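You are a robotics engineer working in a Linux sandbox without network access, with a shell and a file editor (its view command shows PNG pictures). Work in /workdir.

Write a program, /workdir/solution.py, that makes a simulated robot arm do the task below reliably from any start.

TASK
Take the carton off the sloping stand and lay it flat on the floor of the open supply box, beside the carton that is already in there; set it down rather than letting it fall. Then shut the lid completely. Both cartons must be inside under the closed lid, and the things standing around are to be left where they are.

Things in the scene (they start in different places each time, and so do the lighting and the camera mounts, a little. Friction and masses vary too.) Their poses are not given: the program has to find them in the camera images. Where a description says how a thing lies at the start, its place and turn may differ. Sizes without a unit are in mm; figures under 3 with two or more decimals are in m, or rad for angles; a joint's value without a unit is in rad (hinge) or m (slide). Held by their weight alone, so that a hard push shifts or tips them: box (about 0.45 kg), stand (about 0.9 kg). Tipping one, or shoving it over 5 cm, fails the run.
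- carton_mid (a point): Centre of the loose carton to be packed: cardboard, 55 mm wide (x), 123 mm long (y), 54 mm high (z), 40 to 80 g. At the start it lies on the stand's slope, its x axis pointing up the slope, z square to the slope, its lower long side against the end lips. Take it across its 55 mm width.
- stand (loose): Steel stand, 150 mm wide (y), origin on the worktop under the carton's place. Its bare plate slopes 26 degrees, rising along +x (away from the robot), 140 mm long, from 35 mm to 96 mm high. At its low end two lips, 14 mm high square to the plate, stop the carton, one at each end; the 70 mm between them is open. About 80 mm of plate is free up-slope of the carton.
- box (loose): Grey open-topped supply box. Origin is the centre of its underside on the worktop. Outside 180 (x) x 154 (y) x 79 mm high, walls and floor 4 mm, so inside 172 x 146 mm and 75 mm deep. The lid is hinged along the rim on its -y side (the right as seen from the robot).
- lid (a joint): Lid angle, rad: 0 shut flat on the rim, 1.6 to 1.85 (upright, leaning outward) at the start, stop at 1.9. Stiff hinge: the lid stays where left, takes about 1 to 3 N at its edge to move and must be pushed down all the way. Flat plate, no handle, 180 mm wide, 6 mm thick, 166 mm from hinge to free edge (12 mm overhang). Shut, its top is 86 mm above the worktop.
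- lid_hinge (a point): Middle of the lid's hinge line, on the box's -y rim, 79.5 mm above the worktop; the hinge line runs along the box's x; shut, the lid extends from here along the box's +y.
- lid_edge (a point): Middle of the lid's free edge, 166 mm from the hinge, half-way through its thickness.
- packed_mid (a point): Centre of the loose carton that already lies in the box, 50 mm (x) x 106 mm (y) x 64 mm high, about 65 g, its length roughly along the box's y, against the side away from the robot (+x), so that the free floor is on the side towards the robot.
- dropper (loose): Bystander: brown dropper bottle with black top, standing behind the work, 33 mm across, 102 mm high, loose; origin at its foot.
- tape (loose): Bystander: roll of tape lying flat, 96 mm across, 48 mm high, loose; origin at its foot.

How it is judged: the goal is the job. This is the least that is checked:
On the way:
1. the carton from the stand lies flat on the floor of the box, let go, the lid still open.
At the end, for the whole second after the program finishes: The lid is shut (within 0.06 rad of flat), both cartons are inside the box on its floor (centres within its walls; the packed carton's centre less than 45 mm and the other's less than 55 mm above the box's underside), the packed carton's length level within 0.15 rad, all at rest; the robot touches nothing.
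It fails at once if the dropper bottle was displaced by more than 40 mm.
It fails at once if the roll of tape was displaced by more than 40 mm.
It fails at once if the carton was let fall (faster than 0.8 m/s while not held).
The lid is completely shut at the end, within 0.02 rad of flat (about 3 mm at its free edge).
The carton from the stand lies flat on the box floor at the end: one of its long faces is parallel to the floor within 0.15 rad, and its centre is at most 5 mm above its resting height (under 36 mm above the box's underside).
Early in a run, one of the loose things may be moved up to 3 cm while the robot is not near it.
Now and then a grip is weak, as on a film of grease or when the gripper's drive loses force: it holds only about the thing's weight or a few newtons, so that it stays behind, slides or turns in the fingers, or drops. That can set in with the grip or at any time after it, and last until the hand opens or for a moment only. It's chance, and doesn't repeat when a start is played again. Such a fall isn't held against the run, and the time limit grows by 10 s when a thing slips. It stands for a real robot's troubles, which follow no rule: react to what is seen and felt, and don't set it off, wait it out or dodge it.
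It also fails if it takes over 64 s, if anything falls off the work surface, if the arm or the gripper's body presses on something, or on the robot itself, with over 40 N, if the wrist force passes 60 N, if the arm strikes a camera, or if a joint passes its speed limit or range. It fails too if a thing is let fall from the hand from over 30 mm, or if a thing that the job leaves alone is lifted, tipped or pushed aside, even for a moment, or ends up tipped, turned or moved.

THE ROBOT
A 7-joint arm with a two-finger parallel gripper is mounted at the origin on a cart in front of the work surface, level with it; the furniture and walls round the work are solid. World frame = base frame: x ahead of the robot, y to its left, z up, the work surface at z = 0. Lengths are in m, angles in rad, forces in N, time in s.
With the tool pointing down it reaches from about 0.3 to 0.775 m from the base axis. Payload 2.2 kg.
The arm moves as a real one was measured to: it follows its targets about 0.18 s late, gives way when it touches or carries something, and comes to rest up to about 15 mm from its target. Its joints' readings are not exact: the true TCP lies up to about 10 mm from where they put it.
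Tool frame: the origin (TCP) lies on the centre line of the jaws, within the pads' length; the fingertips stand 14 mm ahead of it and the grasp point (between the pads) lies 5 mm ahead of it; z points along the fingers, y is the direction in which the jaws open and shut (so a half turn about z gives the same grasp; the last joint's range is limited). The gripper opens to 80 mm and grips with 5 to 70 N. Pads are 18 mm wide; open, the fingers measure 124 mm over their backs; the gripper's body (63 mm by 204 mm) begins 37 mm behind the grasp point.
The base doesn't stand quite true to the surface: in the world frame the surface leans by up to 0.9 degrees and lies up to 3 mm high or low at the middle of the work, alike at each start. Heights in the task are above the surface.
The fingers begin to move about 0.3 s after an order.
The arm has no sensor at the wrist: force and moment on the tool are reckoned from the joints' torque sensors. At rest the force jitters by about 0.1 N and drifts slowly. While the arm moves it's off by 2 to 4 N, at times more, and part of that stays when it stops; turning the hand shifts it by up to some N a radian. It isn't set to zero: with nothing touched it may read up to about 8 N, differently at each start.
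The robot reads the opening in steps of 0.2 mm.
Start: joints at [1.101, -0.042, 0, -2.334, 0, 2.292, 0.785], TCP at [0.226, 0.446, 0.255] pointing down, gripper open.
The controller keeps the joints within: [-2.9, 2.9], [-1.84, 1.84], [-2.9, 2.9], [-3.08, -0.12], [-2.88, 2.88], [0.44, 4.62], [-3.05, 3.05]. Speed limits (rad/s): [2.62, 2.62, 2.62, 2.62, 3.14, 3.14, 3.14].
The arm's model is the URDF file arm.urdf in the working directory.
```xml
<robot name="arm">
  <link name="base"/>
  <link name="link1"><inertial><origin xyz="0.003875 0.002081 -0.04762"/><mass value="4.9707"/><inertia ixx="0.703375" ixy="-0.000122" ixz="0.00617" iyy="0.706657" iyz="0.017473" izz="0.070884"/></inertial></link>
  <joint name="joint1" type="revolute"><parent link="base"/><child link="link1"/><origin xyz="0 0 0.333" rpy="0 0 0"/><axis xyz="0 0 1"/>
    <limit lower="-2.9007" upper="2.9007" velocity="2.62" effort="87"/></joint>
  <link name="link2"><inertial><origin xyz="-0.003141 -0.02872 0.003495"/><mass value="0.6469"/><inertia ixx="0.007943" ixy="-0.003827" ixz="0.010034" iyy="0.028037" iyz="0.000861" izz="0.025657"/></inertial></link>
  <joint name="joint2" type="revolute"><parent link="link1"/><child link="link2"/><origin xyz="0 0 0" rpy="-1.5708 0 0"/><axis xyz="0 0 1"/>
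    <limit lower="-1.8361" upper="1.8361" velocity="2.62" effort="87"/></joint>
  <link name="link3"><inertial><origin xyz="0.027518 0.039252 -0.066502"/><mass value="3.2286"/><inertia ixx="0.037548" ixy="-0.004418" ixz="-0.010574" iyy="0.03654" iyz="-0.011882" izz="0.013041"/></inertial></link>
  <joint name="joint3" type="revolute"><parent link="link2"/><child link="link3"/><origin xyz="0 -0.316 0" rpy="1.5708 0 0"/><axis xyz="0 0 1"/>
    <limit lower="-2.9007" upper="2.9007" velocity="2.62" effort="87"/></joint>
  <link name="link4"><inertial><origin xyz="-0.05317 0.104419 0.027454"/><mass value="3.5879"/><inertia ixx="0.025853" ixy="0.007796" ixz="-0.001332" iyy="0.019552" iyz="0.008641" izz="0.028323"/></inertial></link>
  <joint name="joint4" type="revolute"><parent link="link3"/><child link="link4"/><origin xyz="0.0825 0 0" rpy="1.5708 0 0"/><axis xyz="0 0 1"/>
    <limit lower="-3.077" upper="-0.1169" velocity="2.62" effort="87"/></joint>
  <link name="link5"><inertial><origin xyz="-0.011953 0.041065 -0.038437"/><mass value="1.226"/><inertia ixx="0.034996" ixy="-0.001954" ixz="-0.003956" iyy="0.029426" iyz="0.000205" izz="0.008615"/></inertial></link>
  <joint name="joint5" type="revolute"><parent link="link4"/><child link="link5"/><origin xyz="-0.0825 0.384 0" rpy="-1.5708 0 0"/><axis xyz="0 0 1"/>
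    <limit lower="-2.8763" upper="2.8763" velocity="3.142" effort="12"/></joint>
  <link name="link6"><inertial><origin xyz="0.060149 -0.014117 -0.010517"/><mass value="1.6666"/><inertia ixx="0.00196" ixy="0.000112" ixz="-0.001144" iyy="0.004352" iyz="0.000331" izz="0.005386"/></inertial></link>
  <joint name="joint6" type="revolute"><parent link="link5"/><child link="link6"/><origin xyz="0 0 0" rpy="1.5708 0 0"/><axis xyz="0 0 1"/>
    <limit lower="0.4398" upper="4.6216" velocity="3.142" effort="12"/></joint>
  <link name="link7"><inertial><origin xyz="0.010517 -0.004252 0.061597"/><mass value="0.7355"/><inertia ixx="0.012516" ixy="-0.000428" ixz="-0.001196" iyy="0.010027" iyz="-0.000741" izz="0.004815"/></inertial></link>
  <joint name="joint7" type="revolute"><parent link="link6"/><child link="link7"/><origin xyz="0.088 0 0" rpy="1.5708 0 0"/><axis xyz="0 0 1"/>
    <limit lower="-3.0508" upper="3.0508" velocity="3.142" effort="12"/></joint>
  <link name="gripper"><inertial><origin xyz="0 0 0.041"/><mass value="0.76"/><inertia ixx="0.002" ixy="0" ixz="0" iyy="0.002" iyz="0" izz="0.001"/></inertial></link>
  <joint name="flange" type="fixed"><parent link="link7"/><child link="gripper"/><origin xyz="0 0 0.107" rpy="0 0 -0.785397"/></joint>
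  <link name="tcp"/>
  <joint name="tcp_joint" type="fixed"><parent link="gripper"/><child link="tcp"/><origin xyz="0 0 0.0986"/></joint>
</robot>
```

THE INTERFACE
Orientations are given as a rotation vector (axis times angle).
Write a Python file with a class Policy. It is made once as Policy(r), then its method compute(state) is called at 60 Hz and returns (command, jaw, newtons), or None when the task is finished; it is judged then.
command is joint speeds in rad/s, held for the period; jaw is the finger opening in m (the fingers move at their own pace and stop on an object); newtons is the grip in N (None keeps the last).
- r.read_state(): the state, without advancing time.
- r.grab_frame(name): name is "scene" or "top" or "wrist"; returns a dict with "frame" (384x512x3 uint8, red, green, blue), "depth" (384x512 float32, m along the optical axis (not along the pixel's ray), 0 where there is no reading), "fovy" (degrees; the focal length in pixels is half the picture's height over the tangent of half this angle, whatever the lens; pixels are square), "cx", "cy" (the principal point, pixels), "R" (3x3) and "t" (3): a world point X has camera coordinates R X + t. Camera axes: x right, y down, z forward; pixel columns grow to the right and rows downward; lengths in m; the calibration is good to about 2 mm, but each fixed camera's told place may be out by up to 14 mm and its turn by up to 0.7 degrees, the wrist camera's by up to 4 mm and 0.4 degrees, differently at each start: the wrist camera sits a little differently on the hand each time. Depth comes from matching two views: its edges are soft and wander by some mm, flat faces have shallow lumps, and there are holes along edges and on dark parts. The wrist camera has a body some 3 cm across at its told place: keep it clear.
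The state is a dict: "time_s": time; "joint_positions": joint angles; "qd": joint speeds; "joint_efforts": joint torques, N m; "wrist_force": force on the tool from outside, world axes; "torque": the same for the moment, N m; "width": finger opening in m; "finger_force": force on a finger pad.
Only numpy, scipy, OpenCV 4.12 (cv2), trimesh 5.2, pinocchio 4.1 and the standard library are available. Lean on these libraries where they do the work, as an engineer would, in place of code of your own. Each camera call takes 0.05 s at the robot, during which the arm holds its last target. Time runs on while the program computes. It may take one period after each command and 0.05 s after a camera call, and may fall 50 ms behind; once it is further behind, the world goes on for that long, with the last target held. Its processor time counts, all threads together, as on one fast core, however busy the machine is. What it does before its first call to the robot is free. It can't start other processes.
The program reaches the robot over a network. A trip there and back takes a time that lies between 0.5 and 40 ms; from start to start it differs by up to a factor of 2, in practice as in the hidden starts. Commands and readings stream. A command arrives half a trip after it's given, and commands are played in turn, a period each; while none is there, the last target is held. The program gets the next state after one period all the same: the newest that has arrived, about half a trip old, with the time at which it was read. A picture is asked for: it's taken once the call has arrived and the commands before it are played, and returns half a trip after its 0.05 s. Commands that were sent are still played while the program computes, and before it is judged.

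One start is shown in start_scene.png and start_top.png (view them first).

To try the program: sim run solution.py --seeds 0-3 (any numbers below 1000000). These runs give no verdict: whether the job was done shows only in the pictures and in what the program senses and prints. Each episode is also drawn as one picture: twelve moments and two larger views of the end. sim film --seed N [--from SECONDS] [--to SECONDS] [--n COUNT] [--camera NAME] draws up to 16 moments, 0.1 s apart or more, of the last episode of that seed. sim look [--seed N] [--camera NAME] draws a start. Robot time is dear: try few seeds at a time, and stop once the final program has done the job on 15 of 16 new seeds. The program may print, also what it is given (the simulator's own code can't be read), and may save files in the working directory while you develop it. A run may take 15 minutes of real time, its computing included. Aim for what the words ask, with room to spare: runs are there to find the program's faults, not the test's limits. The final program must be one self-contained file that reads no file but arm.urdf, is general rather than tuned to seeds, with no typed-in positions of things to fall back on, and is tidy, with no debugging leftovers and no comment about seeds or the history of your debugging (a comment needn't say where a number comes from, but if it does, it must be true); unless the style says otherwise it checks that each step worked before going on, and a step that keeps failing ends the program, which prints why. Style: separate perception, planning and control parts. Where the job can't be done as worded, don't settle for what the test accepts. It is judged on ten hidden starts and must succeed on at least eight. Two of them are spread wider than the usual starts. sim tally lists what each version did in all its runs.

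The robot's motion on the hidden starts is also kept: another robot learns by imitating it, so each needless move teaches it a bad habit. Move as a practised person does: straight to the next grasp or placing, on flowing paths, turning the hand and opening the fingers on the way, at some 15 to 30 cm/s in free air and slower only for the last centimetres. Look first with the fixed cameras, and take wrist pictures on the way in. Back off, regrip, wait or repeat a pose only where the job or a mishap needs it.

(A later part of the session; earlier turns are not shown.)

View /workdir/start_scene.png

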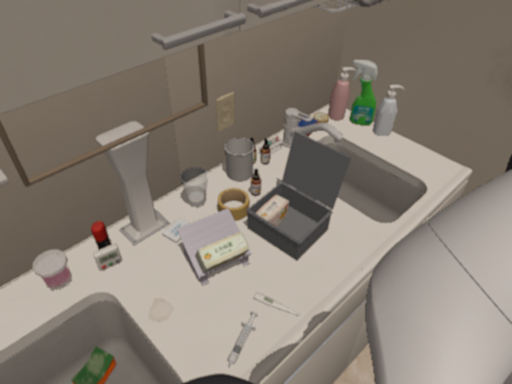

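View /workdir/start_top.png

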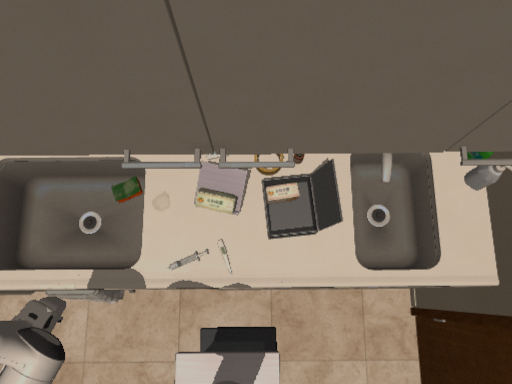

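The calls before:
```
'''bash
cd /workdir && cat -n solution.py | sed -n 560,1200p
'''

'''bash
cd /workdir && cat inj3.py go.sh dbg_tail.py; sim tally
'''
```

```text
   560	    options = []
   561	    for face in carton_symmetries(carton):
   562	        if face.rotation[2, 2] < 0.3 or not -2.0 < heading(face) < 1.4:
   563	            continue
   564	        for shift, pitch, opening in itertools.product((0, 0.015, -0.015, 0.03, -0.03),
   565	                                                       (0, 0.25, -0.25, 0.5, -0.5), (JAW_OPEN, 0.064)):
   566	            tcp = (face * pose((0, shift, CARTON[2] / 2 - PAD_SINK), (pitch, 0, 0))
   567	                   * hand_down((0, 0, PAD_CENTRE)))
   568	            lean = np.arccos(np.clip(-tcp.rotation[2, 2], -1, 1))
   569	            if lean < 0.85:
   570	                cost = lean + 3 * abs(pitch) + 25 * (abs(shift) + JAW_OPEN - opening) + 0.3 * abs(heading(face))
   571	                options.append((cost, tcp, opening))
   572	    for _, tcp, opening in sorted(options, key=lambda option: option[0]):
   573	        if hand_hits(tcp, opening, obstacles) <= 3:
   574	            return carton.actInv(tcp), opening
   575	    return None
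   576	
   577	
   578	def plan_placing(box, packed, held):
   579	    """Where the hand lays the held carton flat, and the play on either side of the fingers."""
   580	    near_face = min(packed.act(np.array([-PACKED[0] / 2, end * PACKED[1] / 2, 0]))[0] for end in (-0.5, 0.5))
   581	    near_wall = WALL - BOX_HALF[0]
   582	    play = (near_face - near_wall - CARTON[0]) / 2 - FINGER_THICKNESS + 0.001
   583	    x = near_wall + FINGER_THICKNESS + CARTON[0] / 2 + np.clip(play, 0.002, 0.02)
   584	    pad_height = held.actInv(np.array([0, 0, PAD_CENTRE]))[2] + CARTON[2] / 2
   585	    return box * hand_down((x, -held.translation[0], WALL + pad_height + PAD_CENTRE)), play
   586	
   587	
   588	def above_rim(box, tcp, held, clearance):
   589	    """The pose straight above tcp at which the held carton clears the rim."""
   590	    hang = held.translation[2] + np.abs(held.rotation[2]) @ CARTON / 2
   591	    return backed_off(tcp, RIM + clearance + hang - box.actInv(tcp.translation)[2])
   592	
   593	
   594	def lid_touch(box, angle, radius):
   595	    """The pose at which the shut fingertips' leading edge meets the lid's outer face."""
   596	    point = lid_frame(pose(), angle).act(np.array([LID_PUSH_X, radius, LID_BACK]))
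   597	    return box * hand_down(point + (0, -PAD_HALF_WIDTH, FINGERTIP))
   598	
   599	
   600	def plan_lid_reach(box, angle):
   601	    """Waypoints over the lid's free edge, to where the hand can go down behind it."""
   602	    edge = lid_frame(pose(), angle).act(np.array([LID_PUSH_X, LID_LENGTH, 0]))
   603	    return [box * hand_down(edge + (0, aside, FINGERTIP + height))
   604	            for aside, height in ((0.045, 0.018), (0.020, 0.030), (-0.020, 0.030), (-0.040, 0.014))]
   605	
   606	
   607	def plan_lid_sweep(box, angle):
   608	    """Waypoints from just behind the free edge until the lid is nearly shut.
   609	
   610	    The fingertips draw towards the hinge as they push, so that their drag holds the box down.
   611	    """
   612	    start = angle + 0.15
   613	    outermost = np.clip((LID_LENGTH * np.sin(angle) - 0.012) / np.sin(start), 0.135, LID_LENGTH)
   614	    angles = np.linspace(start, 0.15, 16)
   615	    radii = np.interp(angles / start, (0, 0.42, 0.72, 1), (LID_PRESS_RADIUS, 0.124, 0.133, outermost))
   616	    return [lid_touch(box, *point) for point in zip(angles, radii)]
   617	
   618	
   619	# ----------------------------------------------------------------------------------------
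   620	# Control
   621	# ----------------------------------------------------------------------------------------
   622	
   623	class Arm:
   624	    """Leads the TCP along straight legs, rounds the corners, and makes up for the arm's softness.
   625	
   626	    A lead point runs to the goal at a steady speed. Averaging its trail gives the reference,
   627	    and lagging that gives the motion expected of the arm. Poses are handled as six numbers:
   628	    the position, and the hand's two tilts and its twist. These are taken relative to the
   629	    hand's bearing from the base, which keeps the wrist from swinging round on the way.
   630	    """
   631	
   632	    LOWER = np.array([-2.9, -1.84, -2.9, -3.08, -2.88, 0.44, -3.05]) + 0.02
   633	    UPPER = np.array([2.9, 1.84, 2.9, -0.12, 2.88, 4.62, 3.05]) - 0.02
   634	    JOINT_SPEED = 2.0
   635	    LEVER = 0.25                # a turn of 1 rad takes as long as a move of this length
   636	    DAMPING = np.repeat([1e-4, 0.05], 3)    # near a singular wrist the turn lags, not the position
   637	    LAGS = np.array([0.06, 0.06, 0.095])
   638	
   639	    # A spring, damper and friction model of the arm, fitted to logged free moves.
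   640	    TOOL_SPRING = np.repeat([425.0, 10.0], 3)
   641	    TOOL_DAMPER = np.repeat([37.0, 3.0], 3)
   642	    JOINT_SPRING = np.array([44, 33, 55, 27.5, 38.5, 27.5, 11])
   643	    JOINT_DAMPER = np.array([6.6, 10, 8.3, 8.3, 5, 3.3, 1.7])
   644	    FRICTION = np.array([0.85, 0.7, 0.7, 1.3, 1.0, 0.4, 0.5])
   645	
   646	    GAIN, TRIM_RATE, TRIM_LIMIT, DEAD_BAND = 0.6, 2.0, 0.06, 0.0007
   647	
   648	    def __init__(self):
   649	        self.model = pin.buildModelFromUrdf("arm.urdf")
   650	        self.data = self.model.createData()
   651	        self.frame = self.model.getFrameId("tcp")
   652	        self.kernel = np.hanning(22)[1:-1] / np.hanning(22).sum()
   653	
   654	    def start(self, state):
   655	        self.target = np.array(state["joint_positions"], float)     # the sum of the commands so far
   656	        self.stages = np.tile(self.target, (4, 1))                  # reference joints, then ever more lagged
   657	        self.time = state["time_s"]
   658	        self.tcp = self.forward(self.target)
   659	        self.lead = self.goal = self.reference = self.numbers(self.tcp)
   660	        self.trail = deque([self.lead] * len(self.kernel), len(self.kernel))
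   661	        self.posture, self.error, self.trim = np.zeros((3, 7))
   662	        self.speed = 0.0
   663	        self.trimming = True
   664	
   665	    @staticmethod
   666	    def numbers(tcp):
   667	        x, y, _ = tcp.translation
   668	        turn = pin.rpy.rotate("z", -np.arctan2(y, x)) @ tcp.rotation @ HAND_DOWN.T
   669	        return np.append(tcp.translation, -pin.rpy.matrixToRpy(turn.T))
   670	
   671	    @staticmethod
   672	    def rotation(numbers):
   673	        bearing = np.arctan2(numbers[1], numbers[0])
   674	        return pin.rpy.rotate("z", bearing) @ pin.rpy.rpyToMatrix(-numbers[3:]).T @ HAND_DOWN
   675	
   676	    def forward(self, joints):
   677	        pin.framesForwardKinematics(self.model, self.data, joints)
   678	        return self.data.oMf[self.frame].copy()
   679	
   680	    def jacobian(self, joints):
   681	        return pin.computeFrameJacobian(self.model, self.data, joints, self.frame, pin.LOCAL_WORLD_ALIGNED)
   682	
   683	    def head_for(self, goal, speed):
   684	        self.goal, self.speed = self.numbers(goal), speed
   685	
   686	    def lead_arrived(self):
   687	        return np.array_equal(self.lead, self.goal)
   688	
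   689	    def distance_left(self):
   690	        return np.linalg.norm(self.goal[:3] - self.tcp.translation)
   691	
   692	    def halt(self):
   693	        """Stop, and ease off to where the hand is."""
   694	        self.trail.extend([self.reference] * len(self.kernel))
   695	        self.lead = self.goal = self.numbers(self.tcp)
   696	
   697	    def sense(self, state):
   698	        joints = np.array(state["joint_positions"], float)
   699	        self.tcp = self.forward(joints)
   700	        elapsed, self.time = state["time_s"] - self.time, state["time_s"]
   701	        for _ in range(min(round(elapsed / DT), 30)):
   702	            self.stages[1:] -= np.diff(self.stages, axis=0) * DT / self.LAGS[:, None]
   703	        self.error += 0.4 * (self.stages[-1] - joints - self.error)
   704	
   705	    def command(self):
   706	        """Joint speeds for the next period."""
   707	        way = self.goal - self.lead
   708	        length = max(np.linalg.norm(way[:3]), self.LEVER * np.linalg.norm(way[3:]))
   709	        self.lead = self.goal if length <= self.speed * DT else self.lead + way * self.speed * DT / length
   710	        self.trail.append(self.lead)
   711	        self.reference = self.kernel @ np.array(self.trail)
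   712	        self.stages[0] += self.limited(self.inverse_step(self.stages[0], self.reference, self.posture))
   713	        if self.trimming:
   714	            excess = self.error - np.clip(self.error, -self.DEAD_BAND, self.DEAD_BAND)
   715	            self.trim = np.clip(self.trim + self.TRIM_RATE * excess * DT, -self.TRIM_LIMIT, self.TRIM_LIMIT)
   716	        wanted = np.clip(self.feed_forward() + self.GAIN * self.error + self.trim, self.LOWER, self.UPPER)
   717	        step = self.limited(0.6 * (wanted - self.target))
   718	        self.target = self.target + step
   719	        return step / DT
   720	
   721	    def limited(self, step):
   722	        return step / max(1, np.abs(step).max() / (self.JOINT_SPEED * DT))
   723	
   724	    def inverse_step(self, joints, numbers, posture):
   725	        """A damped least-squares step towards a pose, whose spare freedom leans towards posture."""
   726	        now = self.forward(joints)
   727	        offset = np.append(numbers[:3] - now.translation, pin.log3(self.rotation(numbers) @ now.rotation.T))
   728	        jacobian = self.jacobian(joints)
   729	        inverse = jacobian.T @ np.linalg.inv(jacobian @ jacobian.T + np.diag(self.DAMPING))
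   730	        lean = min(12.0 * np.linalg.norm(offset[:3]), 0.5) * (posture - joints) * (0, 0, 1, 0, 1, 0, 0)
   731	        return lean + inverse @ (offset - jacobian @ lean)
   732	
   733	    def prepare_for(self, tcp):
   734	        """From now on, work the elbow and wrist towards a posture that suits a pose further on."""
   735	        numbers = self.numbers(tcp)
   736	        self.posture = np.array([np.arctan2(numbers[1], numbers[0]), 0.5, 0, -2.2, 0, 2.7, -0.8])
   737	        for _ in range(25):
   738	            self.posture += 0.8 * self.inverse_step(self.posture, numbers, np.zeros(7))
   739	
   740	    def feed_forward(self):
   741	        """The joint target whose spring force drives the arm along the expected motion."""
   742	        joints = self.stages[2]
   743	        early_speed, speed = -np.diff(self.stages[:3], axis=0) / self.LAGS[:2, None]
   744	        jacobian = self.jacobian(joints)
   745	        spring = jacobian.T * self.TOOL_SPRING @ jacobian + np.diag(self.JOINT_SPRING)
   746	        damper = jacobian.T * self.TOOL_DAMPER @ jacobian + np.diag(self.JOINT_DAMPER)
   747	        inertia = pin.crba(self.model, self.data, joints)
   748	        torque = (inertia @ (early_speed - speed) / self.LAGS[1] + damper @ speed
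   749	                  + self.FRICTION * np.tanh((speed + 3 * self.error) / 0.015))
   750	        return joints + np.linalg.solve(spring, torque)
   751	
   752	
   753	# ----------------------------------------------------------------------------------------
   754	# The job
   755	# ----------------------------------------------------------------------------------------
   756	
   757	class Policy:
   758	    """Runs the steps. Each is a generator that yields once per control period."""
   759	
   760	    GRIP_FORCE, TIGHT_GRIP, LOOSE_GRIP = 30.0, 55.0, 10.0
   761	    BUMP_FORCE, LID_FORCE = 22.0, 10.0
   762	    NEARLY_SHUT, SHUT = 0.3, 0.012          # lid angles
   763	    CARRY_CLEARANCE = 0.03                  # of the carton over the rim
   764	    PACKING_TRIES, LID_TRIES = 5, 3
   765	
   766	    def __init__(self, r):
   767	        self.robot = r
   768	        self.arm = Arm()
   769	        self.scene = Scene()
   770	        self.jaw, self.grip = JAW_OPEN, self.GRIP_FORCE
   771	        self.held = None                    # the carton's pose in the tool frame while it is gripped
   772	        self.grasp = None                   # the hand's pose at the latest grasp
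   773	        self.opening = JAW_OPEN             # and its opening on the way there
   774	        self.forces = deque(maxlen=4)
   775	        self.state = self.steps = self.free_force = None
   776	        self.mount_error = self.tcp_in_camera = None
   777	
   778	    def compute(self, state):
   779	        self.state = state
   780	        self.forces.append(np.array(state["wrist_force"], float))
   781	        if self.steps is None:
   782	            self.arm.start(state)
   783	            self.free_force = self.force()
   784	            self.steps = self.job()
   785	        self.arm.sense(state)
   786	        try:
   787	            next(self.steps)
   788	        except StopIteration:
   789	            return None
   790	        except Failure as failure:
   791	            print(f"Giving up: {failure}")
   792	            return None
   793	        return self.arm.command(), self.jaw, self.grip
   794	
   795	    # Sensing and moving
   796	
   797	    def force(self):
   798	        return np.mean(self.forces, axis=0)
   799	
   800	    def look(self):
   801	        """A wrist view, and which of its points are neither the hand nor what it holds."""
   802	        view = wrist_view(self.robot.grab_frame("wrist"), self.arm.tcp.rotation @ self.mount_error)
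   803	        tcp = view.camera * self.tcp_in_camera
   804	        allowed = view.without(tcp * pose((0, 0, -0.02)), (0.035, 0.075, 0.038))
   805	        if self.held is not None:
   806	            held = find_held_carton(view, tcp)
   807	            if held is not None:
   808	                self.held = held
   809	            allowed &= view.without(tcp * self.held, CARTON / 2 + 0.005)
   810	        return view, allowed
   811	
   812	    def wait(self, until, timeout):
   813	        """Let time pass until a condition holds, watching the grip and watching for bumps."""
   814	        deadline = self.state["time_s"] + timeout
   815	        while not until():
   816	            if self.state["time_s"] > deadline:
   817	                return False
   818	            yield
   819	            if self.held is not None:
   820	                self.watch_grip()
   821	            if np.linalg.norm(self.force() - self.free_force) > self.BUMP_FORCE:
   822	                raise Mishap("the hand bumped into something")
   823	        return True
   824	
   825	    def watch_grip(self):
   826	        if self.state["width"] < CARTON[0] - 0.012:
   827	            self.scene.carton, self.held = self.arm.tcp * self.held, None
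   828	            raise Mishap("the carton slipped out of the fingers")
   829	        if not self.grip_is_firm():
   830	            self.grip = self.TIGHT_GRIP
   831	
   832	    def grip_is_firm(self):
   833	        return self.state["finger_force"] > 0.8 * self.grip
   834	
   835	    def pause(self, duration):
   836	        yield from self.wait(lambda: False, duration)
< truncated lines 278-282 >
...nf)
   842	
   843	    def arrive(self, distance):
   844	        return (yield from self.wait(lambda: self.arm.distance_left() < distance, 1.5))
   845	
   846	    # Steps
   847	
   848	    def job(self):
   849	        self.survey()
   850	        yield from self.persist(self.pack, self.PACKING_TRIES)
   851	        yield from self.persist(self.shut_lid, self.LID_TRIES)
   852	
   853	    def persist(self, step, tries):
   854	        """Run a step, stopping the arm and starting the step again after each mishap."""
   855	        for attempt in range(tries):
   856	            try:
   857	                return (yield from step(again=attempt > 0))
   858	            except Mishap as mishap:
   859	                print(f"{self.state['time_s']:.1f} s: {mishap}")
   860	                self.arm.halt()
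   861	                self.arm.trimming = True
   862	                for _ in range(round(0.3 / DT)):
   863	                    yield
   864	        raise Failure(f"{step.__name__} went wrong {tries} times")
   865	
   866	    def survey(self):
   867	        """Calibrate the wrist camera on the fingers, and find the things with a fixed camera."""
   868	        frame = self.robot.grab_frame("wrist")
   869	        self.mount_error = wrist_mount_error(frame, self.arm.tcp, self.state["width"])
   870	        camera = wrist_view(frame, self.arm.tcp.rotation @ self.mount_error).camera
   871	        self.tcp_in_camera = camera.actInv(self.arm.tcp)
   872	        if not any(self.scene.survey(fixed_view(self.robot.grab_frame(name))) for name in ("scene", "top")):
   873	            raise Failure("the fixed cameras do not show the box and the carton")
   874	
   875	    def pack(self, again):
   876	        if self.held is not None:
   877	            yield from self.lift(self.arm.tcp)
   878	        else:
   879	            view, allowed = yield from (self.search() if again else self.approach())
   880	            if self.scene.carton_is_packed():
   881	                return
   882	            yield from self.pick(view, allowed)
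   883	            yield from self.lift(self.grasp)
   884	            yield from self.check_hold()
   885	        yield from self.carry()
   886	        yield from self.set_down()
   887	        yield from self.withdraw()
   888	
   889	    def approach(self):
   890	        """Head for the carton as the fixed camera saw it, and find it again on the way."""
   891	        scene = self.scene
   892	        surveyed = scene.carton.translation.copy()
   893	        self.arm.prepare_for(scene.carton * hand_down((0, 0, CARTON[2] / 2)))
   894	        for waypoint, speed in zip(plan_approach(self.arm.tcp, scene.carton), (FAST, FAST, BRISK)):
   895	            yield from self.move(waypoint, speed)
   896	        for _ in range(3):
   897	            view, allowed = self.look()
   898	            if scene.update_carton(view, allowed, radius=0.13):
   899	                # The fixed camera's error at the carton is largely its error at the box too.
   900	                error = np.clip((scene.carton.translation - surveyed) * (0.7, 0.5, 1), -0.015, 0.015)
   901	                scene.box = pose(error) * scene.box
   902	                return view, allowed
   903	            yield from self.pause(0.2)
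   904	        raise Mishap("the carton is not where it was seen")
   905	
   906	    def search(self):
   907	        """Rise until the wrist camera overlooks the carton's last place, and find it."""
   908	        scene, here = self.scene, self.arm.tcp
   909	        yield from self.move(backed_off(here, max(0.02, RIM + 0.05 - here.translation[2])), BRISK)
   910	        for viewpoint in plan_search(scene.box, scene.carton, self.grasp):
   911	            self.arm.prepare_for(viewpoint)
   912	            yield from self.move(viewpoint, BRISK, until=lambda: self.arm.tcp.translation[2] > RIM + 0.03)
   913	            self.jaw, self.grip = JAW_OPEN, self.GRIP_FORCE
   914	            yield from self.wait(lambda: self.arm.distance_left() < 0.02 and self.state["width"] > 0.06, 3.0)
   915	            view, allowed = self.look()
   916	            over_box = inside(scene.box, (0.15, 0.15, 0.4), viewpoint.translation)
   917	            if over_box and scene.update_box(view, allowed, slack=0.05):
   918	                scene.update_packed(view)
   919	                scene.update_lid(view, allowed)
   920	            if scene.update_carton(view, allowed, radius=0.35):
   921	                return view, allowed
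   922	        raise Failure("the carton is not to be seen lying on a long face")
   923	
   924	    def pick(self, view, allowed):
   925	        """Plan a grasp, correct it from a nearer picture on the way down, and close the fingers."""
   926	        scene = self.scene
   927	        plan = plan_grasp(scene.carton, np.vstack([view.points[allowed], box_outline(scene.box, scene.lid)]))
   928	        if plan is None:
   929	            raise Mishap("there is no room for the hand round the carton")
   930	        grasp, self.opening = plan
   931	        self.jaw = self.opening
   932	        self.arm.prepare_for(scene.carton * grasp)
   933	        yield from self.move(backed_off(scene.carton * grasp, 0.075), BRISK)
   934	        yield from self.move(backed_off(scene.carton * grasp, 0.035), STEADY)
   935	        if not scene.update_carton(*self.look(), radius=0.08):
   936	            raise Mishap("the carton has gone from under the hand")
   937	        self.grasp = scene.carton * grasp
   938	        yield from self.move(backed_off(self.grasp, 0.004), STEADY)
   939	        yield from self.move(self.grasp, CREEP)
   940	
   941	        firm = yield from self.close_fingers()
   942	        if not firm:
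   943	            yield from self.let_go(self.opening, wide=True)
   944	            firm = yield from self.close_fingers()
   945	        if not firm or self.arm.distance_left() > 0.008:
   946	            yield from self.let_go(self.opening)
   947	            raise Mishap("the fingers did not get a firm hold")
   948	        self.held = self.arm.tcp.actInv(scene.carton)
   949	
   950	    def close_fingers(self):
   951	        """Tell whether they have the carton's width between them, with their full force."""
   952	        self.jaw, self.grip = 0.0, self.GRIP_FORCE
   953	        yield from self.wait(lambda: self.state["width"] < CARTON[0] + 0.006, 1.5)
   954	        self.arm.trimming = False
   955	        firm = yield from self.wait(self.grip_is_firm, 0.3)
   956	        self.arm.trimming = True
   957	        return firm and abs(self.state["width"] - CARTON[0]) < 0.008
   958	
   959	    def over_place(self, clearance, aside=0.0):
   960	        """The hand's pose with the carton over its place, clear of the rim, shifted away from the lid."""
   961	        place = plan_placing(self.scene.box, self.scene.packed, self.held)[0]
   962	        return above_rim(self.scene.box, place, self.held, clearance) * pose((aside, 0, 0))
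   963	
   964	    def gate(self):
   965	        """Where the carry ends until the box has been seen from near: short of it, away from the lid."""
   966	        aside = self.over_place(0.0).actInv(self.arm.tcp.translation)[0]
   967	        return self.over_place(self.CARRY_CLEARANCE, np.clip(aside, 0, 0.045))
   968	
   969	    def lift(self, start):
   970	        """Draw the carton clear of what it rests against, then up to the height for carrying."""
   971	        clear = backed_off(start, 0.02)
   972	        yield from self.move(clear, STEADY)
   973	        yield from self.move(raised(clear, max(0, self.gate().translation[2] - clear.translation[2])), BRISK)
   974	
   975	    def check_hold(self):
   976	        """Set off, and put the carton back if it is seen to have slid in the fingers."""
   977	        gripped = self.held
   978	        self.arm.prepare_for(self.gate())
   979	        self.arm.head_for(self.gate(), BRISK)
   980	        yield from self.wait(lambda: self.arm.tcp.translation[2] > self.grasp.translation[2] + 0.025, 1.0)
   981	        self.look()
   982	        slip = gripped.actInv(self.held)
   983	        allowance = 0.005 if self.grip_is_firm() else 0.002
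   984	        if -slip.translation[2] > allowance or abs(slip.rotation[2, 1]) > 0.15:
   985	            self.arm.halt()
   986	            yield from self.move(backed_off(self.grasp, 0.03), STEADY)
   987	            yield from self.press(self.grasp, reach=0.02, touch=4.0, limit=6.0)
   988	            yield from self.let_go(self.opening)
   989	            raise Mishap("the carton slid in the fingers, so it was put back")
   990	
   991	    def carry(self):
   992	        """Bring the carton over its place, correcting the box's pose on the way."""
   993	        scene = self.scene
   994	        gate = self.gate()
   995	        yield from self.move(gate, BRISK, until=lambda: self.arm.distance_left() < 0.12)
   996	        yield from self.move(gate, STEADY)
   997	        for _ in range(3):
   998	            view, allowed = self.look()
   999	            if scene.update_box(view, allowed, slack=0.06):
  1000	                break
  1001	            yield from self.pause(0.2)
  1002	        else:
  1003	            raise Mishap("the box is not where it was seen")
  1004	        scene.update_packed(view)
  1005	        yield from self.move(self.over_place(0.024, aside=0.008), STEADY)
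  1006	        yield from self.move(self.over_place(0.008), STEADY)
  1007	        yield from self.arrive(0.03)
  1008	        view, allowed = self.look()
  1009	        if scene.update_box(view, allowed, slack=0.04):
  1010	            scene.update_packed(view)
  1011	        mouth = self.over_place(0.003)
  1012	        yield from self.move(mouth, STEADY)
  1013	        in_line = yield from self.wait(lambda: inside(mouth, (0.012, 0.012, 0.1), self.arm.tcp.translation), 1.5)
  1014	        if not in_line:
  1015	            raise Mishap("the carton did not come over its place")
  1016	
  1017	    def press(self, target, reach, touch, limit):
  1018	        """Advance along the fingers to just past target, and return how far short of it the hand stopped.
  1019	
  1020	        A force of touch stops the hand within reach of target, a force of limit anywhere.
  1021	        """
  1022	        before = self.force()
  1023	
  1024	        def short():
  1025	            return -target.actInv(self.arm.tcp.translation)[2]
  1026	
  1027	        def stopped():
  1028	            resistance = (before - self.force()) @ target.rotation[:, 2]
  1029	            return resistance > limit or (resistance > touch and short() < reach) or short() < -0.002
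  1030	
  1031	        yield from self.move(backed_off(target, 0.009), STEADY, stopped)
  1032	        yield from self.move(backed_off(target, -0.006), CREEP, stopped)
  1033	        yield from self.wait(stopped, 0.8)
  1034	        self.arm.halt()
  1035	        return short()
  1036	
  1037	    def let_go(self, opening, wide=False):
  1038	        """Open the fingers, and wait until they have parted from the carton or, if wide, are open."""
  1039	        gripped = self.state["width"]
  1040	        if self.held is not None:
  1041	            self.scene.carton, self.held = self.arm.tcp * self.held, None
  1042	        self.jaw, self.arm.trimming = opening, False
  1043	        enough = opening - 0.005 if wide else gripped + 0.002
  1044	        opened = yield from self.wait(lambda: self.state["width"] > enough, 1.5)
  1045	        self.arm.trimming = True
  1046	        if not opened:
  1047	            raise Failure("the fingers do not open")
  1048	
  1049	    def set_down(self):
  1050	        place, play = plan_placing(self.scene.box, self.scene.packed, self.held)
  1051	        if abs(self.held.rotation[2, 1]) > 0.08:
  1052	            self.grip = self.LOOSE_GRIP     # lets the floor turn a tilted carton level
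  1053	        short = yield from self.press(place, reach=0.004, touch=3.0, limit=10.0)
  1054	        if short > 0.007:
  1055	            self.grip = self.GRIP_FORCE
  1056	            raise Mishap("the carton was stopped above the floor")
  1057	        yield from self.let_go(self.state["width"] + np.clip(play, 0.005, 0.012))
  1058	
  1059	    def withdraw(self):
  1060	        """Rise out of the box, and see on the way that the carton lies flat in it."""
  1061	        scene = self.scene
  1062	        x, y, _ = scene.box.actInv(self.arm.tcp.translation)
  1063	        yield from self.move(scene.box * hand_down((x, y, RIM)), STEADY)
  1064	        yield from self.move(scene.box * hand_down((x, max(y, 0), 0.23)), FAST)
  1065	        view, allowed = self.look()
  1066	        scene.update_box(view, allowed, slack=0.02)
  1067	        scene.update_lid(view, allowed)
  1068	        if not (scene.update_carton(view, allowed, radius=0.1) and scene.carton_is_packed()):
  1069	            raise Mishap("the carton is not seen lying flat in the box")
  1070	
  1071	    def shut_lid(self, again):
  1072	        """Reach behind the lid, sweep it down, press it home and see that it is shut."""
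  1073	        scene = self.scene
  1074	        self.jaw, self.grip = 0.0, self.GRIP_FORCE
  1075	        if again and scene.lid > self.NEARLY_SHUT:
  1076	            yield from self.overlook_lid()
  1077	        untouched = self.force()
  1078	        if scene.lid > self.NEARLY_SHUT:
  1079	            for waypoint in plan_lid_reach(scene.box, scene.lid):
  1080	                yield from self.move(waypoint, BRISK)
  1081	            untouched = self.force()
  1082	            for index, waypoint in enumerate(plan_lid_sweep(scene.box, scene.lid)):
  1083	                yield from self.move(waypoint, STEADY if 0 < index < 4 else EASY)
  1084	        shut = lid_touch(scene.box, 0.0, LID_PRESS_RADIUS)
  1085	        yield from self.move(backed_off(shut, 0.006), STEADY)
  1086	        self.arm.head_for(backed_off(shut, -0.012), CREEP)
  1087	        yield from self.wait(lambda: self.force()[2] - untouched[2] > self.LID_FORCE, 1.5)
  1088	        self.arm.halt()
  1089	
  1090	        yield from self.move(backed_off(shut, 0.07), BRISK)
  1091	        yield from self.arrive(0.015)
  1092	        if not scene.update_lid(*self.look()) or scene.lid > self.SHUT:
  1093	            raise Mishap("the lid is not seen shut")
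  1094	
  1095	    def overlook_lid(self):
  1096	        """Rise above the lid's sweep and measure where box and lid have got to."""
  1097	        scene = self.scene
  1098	        x, y, _ = scene.box.actInv(self.arm.tcp.translation)
  1099	        for waypoint in ((x, y, 0.29), (x, 0.0, 0.29)):
  1100	            yield from self.move(scene.box * hand_down(waypoint), BRISK)
  1101	            yield from self.arrive(0.02)
  1102	        view, allowed = self.look()
  1103	        scene.update_box(view, allowed, slack=0.04)
  1104	        if not scene.update_lid(view, allowed):
  1105	            raise Mishap("the lid is not to be seen")
```

```text

_Q=Policy
class Policy(_Q):
    """Test only: fakes readings so that every retry branch runs once."""
    done=set()
    def compute(s,st):
        st=dict(st); c=s.chain() if s.steps else ''
        if 'close_fingers' in c and 'a' not in s.done: st['finger_force']*=.3
        if 'pick/let_go' in c: s.done.add('a')
        if s.steps and s.scene.box is not None:
            p=s.scene.box.actInv(s.arm.tcp.translation)
            if 'set_down/press' in c and p[2]<.1 and 'c' not in s.done: st['wrist_force']=st['wrist_force']+[0,0,15]
            if c=='' and s.held is not None: s.done.add('c')
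            if 'shut_lid' in c and p[2]<.215 and -.04<p[1]<0 and st['width']<.005 and 'd' not in s.done: st['wrist_force']=st['wrist_force']+[0,-30,0]; s.seen=1
            if c=='' and hasattr(s,'seen'): s.done.add('d')
        return _Q.compute(s,st)
    def check_hold(s):
        if 'b' not in s.done: s.done.add('b'); s.held=s.held*pose((0,0,.008))
        yield from _Q.check_hold(s)
cat solution.py dbg_tail.py $2 > dbg.py; sim run dbg.py --seeds $1

import pickle as _pk, time as _tm, os as _os
np.set_printoptions(precision=1,suppress=True,linewidth=200)
def _s(M): return 'None' if M is None else '%s%s'%(M.translation*1000,pin.rpy.matrixToRpy(M.rotation)*1000)
class _R:
    def __init__(s,r,p): s.r=r; s.p=p
    def grab_frame(s,n):
        f=s.r.grab_frame(n); s.p.pics.append(dict(f,name=n,time=s.p.state['time_s'],where=s.p.where())); s.p.looked=True; return f
_P=Policy
class Policy(_P):
    def __init__(s,r):
        _P.__init__(s,_R(r,s)); s.pics=[]; s.log=[]; s.looked=False; s.ev=[]
    def where(s):
        g=s.steps; n=[]
        import sys; f=sys._getframe()
        while f is not None:
            if f.f_code.co_name in('check_hold','overlook_lid','approach','search','pick','carry','set_down','withdraw','shut_lid','survey'): return f.f_code.co_name
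            f=f.f_back
    def chain(s):
        g=s.steps; n=[]
        while g is not None and g.gi_frame is not None: n.append(g.gi_code.co_name); g=g.gi_yieldfrom
        return '/'.join(n[2:])
    def compute(s,st):
        t=_tm.process_time(); out=_P.compute(s,st); t=_tm.process_time()-t
        sc=s.scene
        if s.looked:
            s.looked=False; s.ev.append('%.2f %s cpu%.0f tcp%s C%s B%s P%s lid%.3f H%s'%(st['time_s'],s.pics[-1]['where'],t*1000,s.arm.tcp.translation*1000,_s(sc.carton),_s(sc.box),_s(sc.packed),sc.lid or 0,_s(s.held)))
        s.log.append(dict(st,tcp=s.arm.tcp.homogeneous,exp=s.arm.forward(s.arm.stages[-1]).homogeneous,cmd=None if out is None else out[0],jaw=s.jaw,chain=s.chain(),box=None if sc.box is None else sc.box.homogeneous,trim=s.arm.trim.copy()))
        if out is None:
            name='d/r_%d_%d.pkl'%(_tm.time()%100000,_os.getpid()); _pk.dump((s.log,s.pics,s.ev,s.mount_error),open(name,'wb')); print(name,'mount',s.mount_error*1000,'lid',sc.lid)
        return out
version 1, probe.py: 6 runs, on seeds 0-5; peak wrist force 0 N, highest fall 0 mm, largest shift of a thing to be left alone 0 mm
version 2, probe2.py: 3 runs, on seeds 0-2; peak wrist force 2 N, highest fall 0 mm, largest shift of a thing to be left alone 0 mm
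version 3, dbg.py: 1 runs, on seeds 0; peak wrist force 13 N, highest fall 0 mm, largest shift of a thing to be left alone 0 mm
version 4, dbg.py: 6 runs, on seeds 1-6; peak wrist force 14 N, highest fall 0 mm, largest shift of a thing to be left alone 0 mm
version 5, dbg.py: 8 runs, on seeds 6-13; peak wrist force 13 N, highest fall 0 mm, largest shift of a thing to be left alone 0 mm
version 6, dbg.py: 1 runs, on seeds 10; peak wrist force 13 N, highest fall 17 mm, largest shift of a thing to be left alone 0 mm
version 7, dbg.py: 8 runs, on seeds 14-21; peak wrist force 13 N, highest fall 78 mm, largest shift of a thing to be left alone 0 mm
version 8, dbg.py: 1 runs, on seeds 22; peak wrist force 15 N, highest fall 0 mm, largest shift of a thing to be left alone 6 mm
version 9, dbg.py: 6 runs, on seeds 23-28; peak wrist force 13 N, highest fall 0 mm, largest shift of a thing to be left alone 0 mm
The program as it stands hasn't run.
```

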